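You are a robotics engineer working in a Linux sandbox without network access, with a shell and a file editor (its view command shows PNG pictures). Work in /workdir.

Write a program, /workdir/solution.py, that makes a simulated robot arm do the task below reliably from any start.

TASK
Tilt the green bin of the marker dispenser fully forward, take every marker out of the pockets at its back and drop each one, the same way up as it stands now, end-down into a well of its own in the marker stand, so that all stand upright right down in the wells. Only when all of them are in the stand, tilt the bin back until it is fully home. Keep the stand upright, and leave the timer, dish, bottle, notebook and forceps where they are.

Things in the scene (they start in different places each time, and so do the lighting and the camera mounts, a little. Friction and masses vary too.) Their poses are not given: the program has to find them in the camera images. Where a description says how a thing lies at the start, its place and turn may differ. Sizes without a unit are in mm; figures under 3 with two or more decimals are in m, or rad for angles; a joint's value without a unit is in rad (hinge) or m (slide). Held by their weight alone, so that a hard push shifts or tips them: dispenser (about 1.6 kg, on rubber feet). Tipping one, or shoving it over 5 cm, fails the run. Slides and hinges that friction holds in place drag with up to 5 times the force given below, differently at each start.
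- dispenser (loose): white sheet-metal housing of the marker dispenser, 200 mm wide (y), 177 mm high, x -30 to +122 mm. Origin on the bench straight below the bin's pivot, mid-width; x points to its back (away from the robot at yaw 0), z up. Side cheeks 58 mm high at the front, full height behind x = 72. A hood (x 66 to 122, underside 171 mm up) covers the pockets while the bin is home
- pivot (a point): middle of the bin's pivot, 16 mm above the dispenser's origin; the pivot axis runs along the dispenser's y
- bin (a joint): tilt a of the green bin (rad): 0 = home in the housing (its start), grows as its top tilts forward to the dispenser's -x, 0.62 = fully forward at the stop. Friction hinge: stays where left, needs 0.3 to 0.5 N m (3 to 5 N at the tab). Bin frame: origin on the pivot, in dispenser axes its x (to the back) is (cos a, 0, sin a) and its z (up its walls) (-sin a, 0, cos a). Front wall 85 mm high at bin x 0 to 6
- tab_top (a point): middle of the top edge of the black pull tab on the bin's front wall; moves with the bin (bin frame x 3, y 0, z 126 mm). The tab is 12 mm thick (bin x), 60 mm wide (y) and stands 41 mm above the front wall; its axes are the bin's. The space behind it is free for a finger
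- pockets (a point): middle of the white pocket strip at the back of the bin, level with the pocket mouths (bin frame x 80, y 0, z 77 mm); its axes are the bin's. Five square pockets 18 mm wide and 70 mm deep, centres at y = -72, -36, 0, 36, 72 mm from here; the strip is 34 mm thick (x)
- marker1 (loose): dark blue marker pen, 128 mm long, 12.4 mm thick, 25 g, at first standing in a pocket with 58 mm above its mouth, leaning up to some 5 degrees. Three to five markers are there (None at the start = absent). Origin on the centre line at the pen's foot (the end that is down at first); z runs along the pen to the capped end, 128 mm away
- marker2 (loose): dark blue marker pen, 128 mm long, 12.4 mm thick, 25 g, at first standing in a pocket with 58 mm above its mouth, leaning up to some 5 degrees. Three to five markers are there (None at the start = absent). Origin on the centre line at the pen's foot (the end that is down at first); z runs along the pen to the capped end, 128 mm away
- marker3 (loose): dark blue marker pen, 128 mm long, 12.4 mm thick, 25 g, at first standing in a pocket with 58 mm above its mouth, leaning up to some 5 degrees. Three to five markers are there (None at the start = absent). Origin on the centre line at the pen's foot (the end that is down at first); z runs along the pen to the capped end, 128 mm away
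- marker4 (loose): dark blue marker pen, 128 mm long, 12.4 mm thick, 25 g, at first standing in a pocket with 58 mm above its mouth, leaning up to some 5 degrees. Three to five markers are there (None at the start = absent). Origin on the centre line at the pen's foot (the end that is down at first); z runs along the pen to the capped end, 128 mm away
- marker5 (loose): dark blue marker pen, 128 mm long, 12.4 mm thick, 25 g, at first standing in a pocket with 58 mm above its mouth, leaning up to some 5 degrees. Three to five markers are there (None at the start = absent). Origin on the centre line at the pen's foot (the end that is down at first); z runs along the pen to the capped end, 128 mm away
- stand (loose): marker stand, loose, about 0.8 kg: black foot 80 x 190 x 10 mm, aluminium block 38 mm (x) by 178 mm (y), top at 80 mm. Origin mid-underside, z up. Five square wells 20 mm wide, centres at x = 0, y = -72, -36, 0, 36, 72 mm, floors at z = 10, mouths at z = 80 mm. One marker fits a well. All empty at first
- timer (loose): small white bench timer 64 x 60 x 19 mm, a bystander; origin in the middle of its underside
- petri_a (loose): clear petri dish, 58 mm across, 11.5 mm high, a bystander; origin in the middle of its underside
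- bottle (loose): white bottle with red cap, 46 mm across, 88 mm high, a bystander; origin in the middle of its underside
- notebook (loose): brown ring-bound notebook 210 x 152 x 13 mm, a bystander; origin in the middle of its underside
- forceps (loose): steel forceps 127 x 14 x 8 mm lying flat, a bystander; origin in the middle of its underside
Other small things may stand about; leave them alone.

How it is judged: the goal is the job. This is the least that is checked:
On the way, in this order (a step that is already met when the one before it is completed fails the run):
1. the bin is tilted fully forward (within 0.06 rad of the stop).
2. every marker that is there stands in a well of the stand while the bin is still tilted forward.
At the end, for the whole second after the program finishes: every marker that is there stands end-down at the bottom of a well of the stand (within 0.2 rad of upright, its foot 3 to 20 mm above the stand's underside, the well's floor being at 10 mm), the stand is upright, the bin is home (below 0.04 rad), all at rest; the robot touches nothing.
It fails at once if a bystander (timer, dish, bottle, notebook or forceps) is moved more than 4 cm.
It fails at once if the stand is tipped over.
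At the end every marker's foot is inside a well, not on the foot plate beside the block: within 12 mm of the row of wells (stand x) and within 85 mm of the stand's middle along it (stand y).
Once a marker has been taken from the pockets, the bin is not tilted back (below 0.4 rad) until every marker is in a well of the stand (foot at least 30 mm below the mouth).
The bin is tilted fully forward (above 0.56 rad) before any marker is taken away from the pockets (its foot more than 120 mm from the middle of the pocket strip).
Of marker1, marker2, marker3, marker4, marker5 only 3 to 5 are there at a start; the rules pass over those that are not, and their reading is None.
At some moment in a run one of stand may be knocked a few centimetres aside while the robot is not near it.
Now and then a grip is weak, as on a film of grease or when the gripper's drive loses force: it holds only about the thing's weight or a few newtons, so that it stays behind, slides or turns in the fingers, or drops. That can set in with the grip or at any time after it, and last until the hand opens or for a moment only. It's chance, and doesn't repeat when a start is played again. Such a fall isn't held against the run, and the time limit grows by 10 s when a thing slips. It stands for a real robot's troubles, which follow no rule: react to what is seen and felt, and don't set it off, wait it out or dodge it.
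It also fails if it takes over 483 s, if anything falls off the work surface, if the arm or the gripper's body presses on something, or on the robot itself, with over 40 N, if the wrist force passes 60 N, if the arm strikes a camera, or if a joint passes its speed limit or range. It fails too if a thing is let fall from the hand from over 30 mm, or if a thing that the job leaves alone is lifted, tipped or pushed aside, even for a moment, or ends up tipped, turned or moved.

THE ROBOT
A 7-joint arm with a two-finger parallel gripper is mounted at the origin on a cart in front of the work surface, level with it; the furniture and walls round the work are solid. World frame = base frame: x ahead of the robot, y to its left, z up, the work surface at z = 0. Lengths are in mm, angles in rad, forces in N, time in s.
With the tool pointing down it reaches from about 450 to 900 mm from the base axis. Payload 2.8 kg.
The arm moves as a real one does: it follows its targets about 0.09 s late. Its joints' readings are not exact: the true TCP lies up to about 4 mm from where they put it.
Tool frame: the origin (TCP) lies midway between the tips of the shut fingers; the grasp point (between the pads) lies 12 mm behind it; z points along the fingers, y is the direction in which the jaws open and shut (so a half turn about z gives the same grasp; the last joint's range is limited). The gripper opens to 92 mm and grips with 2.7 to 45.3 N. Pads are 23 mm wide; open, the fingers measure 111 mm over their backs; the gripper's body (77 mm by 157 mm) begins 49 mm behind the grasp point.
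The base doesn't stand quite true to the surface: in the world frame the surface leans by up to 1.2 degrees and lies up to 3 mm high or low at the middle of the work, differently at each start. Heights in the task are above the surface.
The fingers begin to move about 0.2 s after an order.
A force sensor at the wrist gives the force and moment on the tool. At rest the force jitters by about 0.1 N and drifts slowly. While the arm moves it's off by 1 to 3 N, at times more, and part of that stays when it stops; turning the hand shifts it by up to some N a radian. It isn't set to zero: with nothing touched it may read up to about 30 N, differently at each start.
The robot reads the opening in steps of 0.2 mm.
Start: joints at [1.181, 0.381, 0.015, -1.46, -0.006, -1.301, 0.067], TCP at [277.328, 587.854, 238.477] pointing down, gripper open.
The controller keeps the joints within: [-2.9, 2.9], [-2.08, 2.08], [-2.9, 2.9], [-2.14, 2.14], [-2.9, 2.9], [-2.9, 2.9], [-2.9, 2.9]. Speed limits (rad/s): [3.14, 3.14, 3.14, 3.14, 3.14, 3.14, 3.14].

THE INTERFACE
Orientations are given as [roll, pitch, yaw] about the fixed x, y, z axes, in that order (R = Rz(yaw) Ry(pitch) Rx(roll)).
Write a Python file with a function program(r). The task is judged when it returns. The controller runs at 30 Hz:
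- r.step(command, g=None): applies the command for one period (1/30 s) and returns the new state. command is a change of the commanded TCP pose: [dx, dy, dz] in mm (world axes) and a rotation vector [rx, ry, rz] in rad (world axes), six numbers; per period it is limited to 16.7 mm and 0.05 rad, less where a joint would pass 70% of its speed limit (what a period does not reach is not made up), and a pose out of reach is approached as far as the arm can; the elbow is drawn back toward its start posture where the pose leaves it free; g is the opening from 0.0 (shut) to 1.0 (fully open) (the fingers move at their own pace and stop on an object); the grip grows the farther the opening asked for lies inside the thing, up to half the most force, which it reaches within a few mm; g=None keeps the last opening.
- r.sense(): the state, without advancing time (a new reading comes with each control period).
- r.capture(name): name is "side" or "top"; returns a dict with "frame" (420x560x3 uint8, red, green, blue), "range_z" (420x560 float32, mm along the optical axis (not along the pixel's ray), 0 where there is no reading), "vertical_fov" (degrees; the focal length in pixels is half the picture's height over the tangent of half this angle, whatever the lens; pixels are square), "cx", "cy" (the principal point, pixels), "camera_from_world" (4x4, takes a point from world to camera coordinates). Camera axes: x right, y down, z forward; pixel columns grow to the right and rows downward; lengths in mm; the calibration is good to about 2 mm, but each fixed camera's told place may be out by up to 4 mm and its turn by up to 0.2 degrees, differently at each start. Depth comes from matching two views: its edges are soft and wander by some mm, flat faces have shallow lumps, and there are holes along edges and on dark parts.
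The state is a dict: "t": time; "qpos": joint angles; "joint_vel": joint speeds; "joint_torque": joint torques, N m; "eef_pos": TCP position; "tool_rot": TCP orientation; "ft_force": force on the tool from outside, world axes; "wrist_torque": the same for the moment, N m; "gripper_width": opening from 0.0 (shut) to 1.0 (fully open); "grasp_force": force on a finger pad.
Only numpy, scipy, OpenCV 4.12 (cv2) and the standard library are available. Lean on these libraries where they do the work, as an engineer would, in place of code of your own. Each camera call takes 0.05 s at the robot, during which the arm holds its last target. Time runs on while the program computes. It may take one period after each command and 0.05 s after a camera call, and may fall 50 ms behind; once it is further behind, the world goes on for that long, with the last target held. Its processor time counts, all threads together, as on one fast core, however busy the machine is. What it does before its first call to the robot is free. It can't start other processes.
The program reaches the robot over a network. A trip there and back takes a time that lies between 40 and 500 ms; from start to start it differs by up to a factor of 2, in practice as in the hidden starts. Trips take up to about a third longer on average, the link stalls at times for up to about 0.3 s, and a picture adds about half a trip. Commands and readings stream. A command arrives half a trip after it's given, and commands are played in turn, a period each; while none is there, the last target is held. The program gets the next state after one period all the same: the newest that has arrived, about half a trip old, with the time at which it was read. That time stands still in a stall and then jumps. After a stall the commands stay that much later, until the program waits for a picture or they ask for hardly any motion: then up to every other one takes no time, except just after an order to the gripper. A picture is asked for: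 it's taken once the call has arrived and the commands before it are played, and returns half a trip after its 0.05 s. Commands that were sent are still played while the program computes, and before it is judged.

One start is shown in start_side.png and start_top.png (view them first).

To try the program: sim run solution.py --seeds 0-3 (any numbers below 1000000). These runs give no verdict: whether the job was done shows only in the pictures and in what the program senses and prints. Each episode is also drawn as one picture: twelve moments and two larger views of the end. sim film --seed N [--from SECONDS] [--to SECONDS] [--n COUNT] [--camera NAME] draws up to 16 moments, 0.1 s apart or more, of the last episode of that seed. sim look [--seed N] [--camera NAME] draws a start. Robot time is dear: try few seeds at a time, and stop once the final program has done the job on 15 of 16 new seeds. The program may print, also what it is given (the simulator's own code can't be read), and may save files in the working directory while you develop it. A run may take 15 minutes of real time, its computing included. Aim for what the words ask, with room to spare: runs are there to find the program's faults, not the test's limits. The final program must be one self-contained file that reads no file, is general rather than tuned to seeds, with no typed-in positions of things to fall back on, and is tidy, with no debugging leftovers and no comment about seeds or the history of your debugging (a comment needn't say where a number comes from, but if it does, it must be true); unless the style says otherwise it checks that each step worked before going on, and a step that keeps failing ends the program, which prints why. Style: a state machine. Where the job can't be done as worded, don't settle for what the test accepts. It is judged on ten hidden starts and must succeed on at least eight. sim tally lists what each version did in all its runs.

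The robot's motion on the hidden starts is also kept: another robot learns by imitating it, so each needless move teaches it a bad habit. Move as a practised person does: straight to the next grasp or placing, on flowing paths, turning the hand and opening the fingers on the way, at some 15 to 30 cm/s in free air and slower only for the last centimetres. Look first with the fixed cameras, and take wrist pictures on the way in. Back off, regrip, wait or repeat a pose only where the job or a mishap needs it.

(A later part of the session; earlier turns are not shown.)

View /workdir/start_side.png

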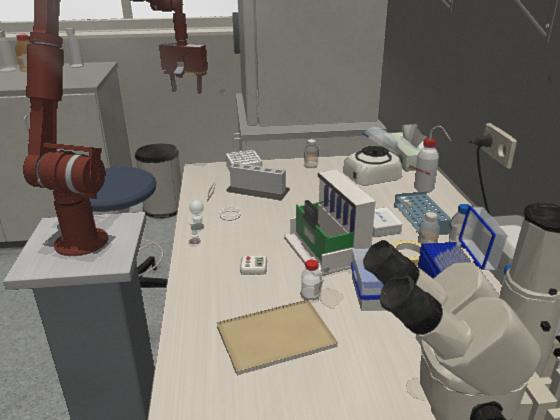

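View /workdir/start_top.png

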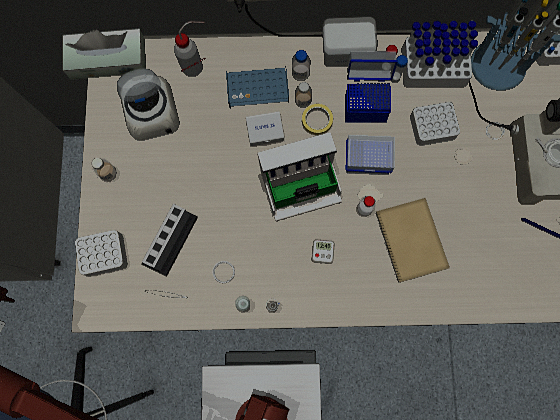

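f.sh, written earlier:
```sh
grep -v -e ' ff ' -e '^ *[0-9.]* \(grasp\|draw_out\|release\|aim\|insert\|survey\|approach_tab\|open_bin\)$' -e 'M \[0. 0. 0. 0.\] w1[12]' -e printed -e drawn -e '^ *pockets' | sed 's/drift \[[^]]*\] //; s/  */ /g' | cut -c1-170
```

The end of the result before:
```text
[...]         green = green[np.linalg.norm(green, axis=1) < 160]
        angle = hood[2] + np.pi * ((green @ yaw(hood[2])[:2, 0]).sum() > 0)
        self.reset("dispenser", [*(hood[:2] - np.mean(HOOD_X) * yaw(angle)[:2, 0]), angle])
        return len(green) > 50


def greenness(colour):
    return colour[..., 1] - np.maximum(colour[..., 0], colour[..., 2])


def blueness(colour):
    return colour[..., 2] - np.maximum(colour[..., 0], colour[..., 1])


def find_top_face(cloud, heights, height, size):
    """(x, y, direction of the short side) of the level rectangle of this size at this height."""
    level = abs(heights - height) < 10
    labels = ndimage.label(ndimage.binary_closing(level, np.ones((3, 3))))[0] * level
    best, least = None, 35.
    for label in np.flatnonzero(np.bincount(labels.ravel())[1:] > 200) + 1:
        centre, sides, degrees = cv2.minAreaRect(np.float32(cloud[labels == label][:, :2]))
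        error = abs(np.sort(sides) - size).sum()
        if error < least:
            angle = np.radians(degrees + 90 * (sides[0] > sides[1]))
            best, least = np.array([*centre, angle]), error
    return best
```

```bash
cd /workdir && sim run dev.py --seeds 11-13 | sh f.sh
```

```text
seed 11: ran (70.56 s, 1.26 s of it while the program computed)
 peaks (forces smoothed over 0.04 s; joint_speed as a share of its limit): {'wrist_N': 35.65, 'joint_speed': 0.33}
 shade [-10. -10. -8. -8. -8.]
 [0, 1, 2, 3, 4] [4, 3, 2, 1, 0]
 err [-0.3 0.2 -0. ] D [542.88 97.48 0.05] S [ 449.72 -138.78 2.89] bin [0.] M [0. 0. 0. 0.] w26.5 f0.0
 hinge 1242
 err [-0.5 0.5 -0.2] D [542.93 97.49 0.05] S [ 449.58 -138.65 2.89] bin [0.619] M [0. 0. 0. 0.] w26.5 f0.0
 err [0.8 1.4 0.5] D [543.42 99.36 0.05] S [ 449.94 -136.48 2.89] bin [0.618] M [-0.43 -0. 0. 0. ] w11.8 f22.6
 force [0.9 0.6 1. ]
 err [0.9 1.5 0.6] D [543.45 99.56 0.05] S [ 450.05 -136.07 2.89] bin [0.618] M [0.12 0. 1. 0. ] w11.8 f22.6
 force [1.3 0.7 1.1]
 KNOCK [431.74763239 -98.77260114 2.89989919]
 err [0.7 1.5 0.5] D [543.43 99.64 0.05] S [431.66 -98.63 2.9 ] bin [0.618] M [ 0.14 0. 1. -0. ] w12.0 f22.6
 force [0.8 0.9 0.8]
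 err [0.5 1.4 0.5] D [543.37 99.58 0.05] S [431.6 -98.61 2.91] bin [0.618] M [0.33 0. 1. 0. ] w12.0 f22.6
 force [1.2 1.4 1.2]
 err [0.3 1.3 0.5] D [543.16 99.4 0.05] S [431.44 -98.82 2.91] bin [0.618] M [ 0.27 0. 1. -0. ] w12.0 f22.6
 force [0.8 0.8 1.2]
 58.5 approach_strip
 err [-0. 1.7 0.3] D [543.17 99.7 0.05] S [431.37 -98.89 2.91] bin [0.612] M [ 0.27 0. 1. -0. ] w26.5 f0.0
 wells [True, True, True, True, True]
 61.1 close_bin
 hinge 913
 err [0.4 2.1 0.1] D [543.54 99.59 0.05] S [431.73 -98.89 2.91] bin [0.002] M [ 0.29 0. 1. -0. ] w0.5 f0.0
 Done: every marker is in the stand and the bin is home.
 saved data/r2771.pkl
seed 12: ran (75.92 s, 1.53 s of it while the program computed)
 peaks (forces smoothed over 0.04 s; joint_speed as a share of its limit): {'wrist_N': 39.17, 'joint_speed': 0.36}
 shade [-6. -5. -5. -4. -4.]
 [0, 1, 2, 3, 4] [0, 1, 2, 3, 4]
 err [-0.1 0.8 -0. ] D [483.81 187.39 0.06] S [ 503.89 -115.81 0.02] bin [0.] M [0. 0. 0. 0.] w26.5 f0.0
 hinge 1336
 err [0.1 0.9 0.1] D [484.08 187.32 0.06] S [ 504.08 -115.63 0.02] bin [0.61] M [0. 0. 0. 0.] w26.5 f0.0
 KNOCK [524.73322979 -85.58520923 0.02903685]
 err [0.9 0.7 0.3] D [484.36 187.76 0.06] S [526.03 -86.21 0.02] bin [0.609] M [ 0.18 -0. 4. -0.03] w12.0 f22.6
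 force [0.9 0.9 1.3]
 err [1.1 0.7 0.4] D [484.63 188.13 0.06] S [526.19 -85.82 0.02] bin [0.609] M [ 0.75 -0. 0. -0.04] w12.0 f22.6
 force [0.9 1. 1.7]
 err [1.2 0.8 0.4] D [484.77 188.28 0.06] S [526.25 -85.59 0.02] bin [0.609] M [ 0.17 0. 1. -0.04] w12.0 f22.6
 force [0.8 0.8 0.9]
 err [1.2 0.8 0.4] D [484.82 188.41 0.06] S [526.25 -85.43 0.02] bin [0.61] M [ 0.63 -0. 1. -0.03] w12.0 f22.6
 force [0.6 1.1 1. ]
 err [1.1 0.8 0.4] D [484.79 188.27 0.06] S [526.15 -85.43 0.03] bin [0.61] M [-0.19 0. 5. -0.03] w12.0 f22.6
 force [1. 0.8 1. ]
 63.2 approach_strip
 err [1. 1.5 0.5] D [484.88 188.78 0.06] S [526.36 -85.29 0.03] bin [0.608] M [-0.1 0. 5. -0.04] w26.5 f0.0
 wells [True, True, True, True, True]
 66.2 close_bin
 hinge 943
 err [1.1 1.8 0.9] D [484.96 188.78 0.06] S [526.37 -85.34 0.02] bin [0.002] M [-0.14 0. 5. -0.03] w0.5 f0.0
 Done: every marker is in the stand and the bin is home.
 saved data/r2770.pkl
seed 13: ran (54.88 s, 1.07 s of it while the program computed)
 peaks (forces smoothed over 0.04 s; joint_speed as a share of its limit): {'wrist_N': 41.27, 'joint_speed': 0.44}
 shade [21. 21. 23. 60. 63.]
 [0, 1, 2] [0, 2, 4, 1, 3]
 err [ 0.7 -0. 0.7] D [551.27 166.35 5.93] S [600.64 -95.02 2.9 ] bin [0.] M [0. 0. 0. 0.] w26.5 f0.0
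 hinge 1224
 err [1. 0.5 0.9] D [551.55 167.64 5.93] S [601. -93.91 2.9 ] bin [0.606] M [0. 0. 0. 0.] w26.5 f0.0
 err [0.7 0.6 1.9] D [551.29 168.34 5.93] S [600.76 -92.45 2.9 ] bin [0.605] M [ 0.34 0. 0. -0. ] w11.8 f22.6
 force [1. 1.2 1.2]
 err [0.8 0.5 2. ] D [551.2 168.45 5.93] S [600.73 -92.45 2.9 ] bin [0.605] M [ 0.8 0. 0. -0.01] w11.8 f22.6
 force [0.7 0.8 1.5]
 err [0.9 0.6 2.1] D [551.2 168.71 5.93] S [600.78 -92.12 2.9 ] bin [0.605] M [ 0.85 0. 0. -0.01] w11.8 f22.6
 force [1. 0.7 1.5]
 42.2 approach_strip
 err [1.1 1.3 2.2] D [551.4 169.08 5.93] S [600.83 -92.13 2.9 ] bin [0.588] M [ 0.87 0. 0. -0.01] w26.5 f0.0
 wells [True, False, True, False, True]
 45.5 close_bin
 hinge 977
 err [1.1 1.5 2.3] D [551.3 168.86 5.93] S [600.82 -91.92 2.9 ] bin [-0.008] M [ 0.89 0. 0. -0.01] w0.5 f0.0
 Done: every marker is in the stand and the bin is home.
 saved data/r2772.pkl
3 run
```

```bash
cd /workdir && cat inj1.py; cat dev.py inj1.py > devi.py; sim run devi.py --seeds 9,11,13 | sh f.sh; ls -t *.png | head
```

```text
def INJECT(names,job,st,g):
    if st['left']>0:
        st['left']-=1;return 16/92
    if 'carry' in names and not st['done']:
        p=job.arm.target[:3,3];D=np.linalg.inv(job.scene.frame('dispenser'))
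        if abs(apply(D,p)[1])>118: st['done']=1;st['left']=8;print('INJECT')
    return g
seed 9: ran (117.77 s, 2.87 s of it while the program computed)
 peaks (forces smoothed over 0.04 s; joint_speed as a share of its limit): {'wrist_N': 39.85, 'joint_speed': 0.49}
 shade [-6. -7. 41. -7. -6.]
 [0, 1, 3, 4] [4, 3, 1, 0, 2]
 err [0.6 1.6 0.7] D [573.45 186.98 5.99] S [635.7 -57.61 2.22] bin [0.] M [0. 0. 0. 0.] w26.5 f0.0
 hinge 1242
 err [1.3 2.1 1.2] D [573.81 188.45 5.99] S [636.12 -56.14 2.22] bin [0.607] M [0. 0. 0. 0.] w26.5 f0.0
 INJECT
 At 17.5 s the marker slipped out.
 17.5 search
 wells [False, None, None, None, None]
 fallen None
 wells [False, False, False, False, False]
 plug [364. 104.] [166. 164.]
 fallen (array([541.81265791, -29.67250882, 1.74079531]), array([ 447.87674067, -116.60390526, 3.46583614]), np.True_)
 23.5 pick_up
 31.4 lay_better
 At 32.9 s a fallen marker lay awkwardly.
 32.9 search
 wells [False, False, None, None, None]
 fallen None
 wells [False, False, False, False, False]
 plug [326. 103.] [166. 164.]
 fallen (array([539.45316404, -30.26598873, 2.47047683]), array([ 445.61940588, -117.30301752, 4.41507174]), np.True_)
 39.2 pick_up
 46.9 lay_better
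 At 51.0 s a fallen marker lay awkwardly.
 51.0 search
 KNOCK [603.75892078 -92.25594512 2.21468032]
 wells [False, False, False, False, None]
 fallen None
 wells [False, False, False, False, False]
 plug [444. 97.] [ 93. 163.]
 fallen (array([ 532.21166431, -164.86190645, 3.70443478]), array([ 456.11713802, -267.77004804, 5.58524895]), np.True_)
 58.4 pick_up
 66.8 lift
 err [ 1.7 -0.9 0.1] D [574.94 185.99 5.99] S [604.01 -93.7 2.22] bin [0.604] M [-2.87 -0.01 -3. -0. ] w11.5 f22.6
 force [0.8 0.7 1. ]
 err [ 1.6 -1.3 0.1] D [574.78 185.98 5.99] S [603.84 -93.38 2.22] bin [0.603] M [-0.28 0.01 0. 0.12] w11.8 f22.6
 force [1. 1. 1.2]
 err [ 1.5 -1.1 0.2] D [574.3 186.06 5.99] S [603.59 -93.16 2.22] bin [0.603] M [ 1. 0. 1. -0.03] w12.0 f22.6
 force [1.1 0.7 1. ]
 err [ 1.3 -1.2 0.5] D [573.93 186.11 5.99] S [603.47 -93.03 2.22] bin [0.604] M [ 0.26 0. 5. -0.03] w12.0 f22.6
 force [0.7 0.8 1.1]
 105.0 approach_strip
 err [ 2.3 -0.1 1.3] D [573.94 186.62 5.99] S [603.4 -93.09 2.22] bin [0.599] M [ 0.28 0. 5. -0.03] w26.5 f0.0
 wells [True, True, False, True, True]
 108.0 close_bin
 hinge 956
 err [2.1 0.2 1.6] D [573.98 186.13 5.99] S [603.31 -93.09 2.22] bin [-0.007] M [ 0.36 0.01 5. -0.03] w0.5 f0.0
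 Done: every marker is in the stand and the bin is home.
 saved data/r2843.pkl
seed 11: ran (106.75 s, 2.63 s of it while the program computed)
 peaks (forces smoothed over 0.04 s; joint_speed as a share of its limit): {'wrist_N': 35.68, 'joint_speed': 0.76}
 shade [-10. -10. -8. -8. -8.]
 [0, 1, 2, 3, 4] [4, 3, 2, 1, 0]
 err [-0.4 0.3 -0.1] D [542.9 97.63 0.05] S [ 449.71 -138.62 2.89] bin [0.] M [0. 0. 0. 0.] w26.5 f0.0
 hinge 1251
 err [-0.5 0.6 -0.3] D [543.13 98.04 0.05] S [ 449.61 -138.46 2.89] bin [0.617] M [0. 0. 0. 0.] w26.5 f0.0
 INJECT
 At 16.3 s the marker slipped out.
 16.3 search
 wells [False, None, None, False, False]
 fallen None
 wells [False, False, False, False, False]
 plug [116. 386.] [ 81. 154.]
 fallen (array([ 676.01370756, -145.09186227, 1.4056395 ]), array([ 792.60599191, -197.90277265, 2.52231992]), np.False_)
 22.1 pick_up
 30.1 lay_better
 At 34.6 s a fallen marker lay awkwardly.
 34.6 search
 KNOCK [ 433.53809779 -106.52599201 2.90137759]
 wells [None, None, None, False, False]
 fallen None
 wells [False, False, False, False, False]
 plug [107. 358.] [155. 154.]
 fallen (array([ 548.11830492, -149.0696254 , 1.90837662]), array([666.05970644, -99.33287145, 2.19318271]), np.True_)
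 41.4 pick_up
 49.1 lift
 err [ 0.8 -1.2 1.1] D [545.2 97.56 0.05] S [ 436.66 -107.36 2.89] bin [0.614] M [-1.29 0.07 0. 0.03] w11.7 f22.6
 force [1.2 1.4 1.3]
 err [ 2.2 -0.5 1.2] D [545.22 98.51 0.05] S [ 436.61 -106.37 2.89] bin [0.616] M [ 4.4 0.01 -1. 0. ] w11.8 f22.6
 force [0.8 1. 1.8]
 err [ 2.2 -0.3 1. ] D [545.25 98.7 0.05] S [ 436.6 -106.3 2.89] bin [0.616] M [ 1. 0. 2. -0.] w12.0 f22.6
 force [0.9 0.8 1.2]
 err [ 2.2 -0.2 0.8] D [545.13 98.68 0.05] S [ 436.51 -106.29 2.89] bin [0.616] M [ 0.67 0. 1. -0. ] w12.0 f22.6
 force [0.9 0.6 1.5]
 err [ 2.1 -0.2 0.7] D [545.12 98.34 0.05] S [ 436.42 -106.42 2.89] bin [0.616] M [ 0.37 0. 1. -0.01] w12.1 f8.3
 force [0.7 1.1 1.4]
 94.8 approach_strip
 err [2.3 0.6 1.1] D [545.26 98.73 0.05] S [ 436.39 -106.53 2.89] bin [0.616] M [ 0.37 0. 1. -0.01] w26.5 f0.0
 wells [True, True, True, True, True]
 97.4 close_bin
 hinge 947
 err [2.3 1.2 1.4] D [545.28 98.61 0.05] S [ 436.43 -106.47 2.89] bin [0.001] M [ 0.4 0. 1. -0.01] w0.5 f0.0
 Done: every marker is in the stand and the bin is home.
 saved data/r2841.pkl
seed 13: ran (95.09 s, 2.33 s of it while the program computed)
 peaks (forces smoothed over 0.04 s; joint_speed as a share of its limit): {'wrist_N': 41.27, 'joint_speed': 0.49}
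 shade [21. 21. 23. 60. 63.]
 [0, 1, 2] [0, 2, 4, 1, 3]
 err [ 0.7 -0. 0.7] D [551.27 166.35 5.93] S [600.64 -95.02 2.9 ] bin [0.] M [0. 0. 0. 0.] w26.5 f0.0
 hinge 1224
 err [1. 0.5 0.9] D [551.55 167.64 5.93] S [601. -93.91 2.9 ] bin [0.606] M [0. 0. 0. 0.] w26.5 f0.0
 INJECT
 At 19.3 s the marker slipped out.
 19.3 search
 wells [None, False, False, False, False]
 fallen None
 wells [False, False, False, False, False]
 plug [267. 79.] [154. 157.]
 fallen (array([502.42288947, 2.29548194, 4.15501757]), array([375.11110074, 15.48302983, 5.49555162]), np.True_)
 25.3 pick_up
 32.8 lay_better
 At 38.3 s a fallen marker lay awkwardly.
 38.3 search
 wells [False, False, False, False, False]
 fallen None
 wells [False, False, False, False, False]
 plug [340. 102.] [151. 150.]
 fallen (array([ 588.74797351, -409.89112146, -0.13596486]), array([ 487.14425307, -487.73987794, 0.36911669]), np.True_)
 46.6 pick_up
 55.9 lift
 err [ 0.9 -2.1 0.7] D [552.55 165.4 5.93] S [601.99 -95.2 2.9 ] bin [0.603] M [-2.47 -0.02 -2. 0. ] w11.7 f22.6
 force [1.1 0.8 1. ]
 KNOCK [ 618.77640829 -132.80454598 2.89125594]
 err [ 0.7 -2.9 0.8] D [552.25 165.31 5.93] S [ 618.33 -132.77 2.9 ] bin [0.603] M [ 0.95 0. 2. -0.01] w11.8 f22.6
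 force [0.8 0.9 1.5]
 err [ 0.5 -2.9 0.6] D [552.24 165.38 5.93] S [ 618.21 -132.63 2.9 ] bin [0.602] M [ 1.67 0. 1. -0.02] w11.8 f22.6
 force [0.9 0.6 1.5]
 84.4 approach_strip
 err [ 2.5 -2.3 1.1] D [552.39 165.61 5.93] S [ 618.26 -132.68 2.9 ] bin [0.599] M [ 1.68 0. 1. -0.02] w26.5 f0.0
 wells [False, False, True, False, True]
 At 87.9 s not every marker is in the stand.
 87.9 search
 wells [False, False, True, False, True]
 fallen None
 wells [False, False, True, False, True]
 fallen None
 Stopped: a marker has fallen where it can't be seen or picked up.
 saved data/r2842.pkl
3 run
start_side.png
start_top.png
```

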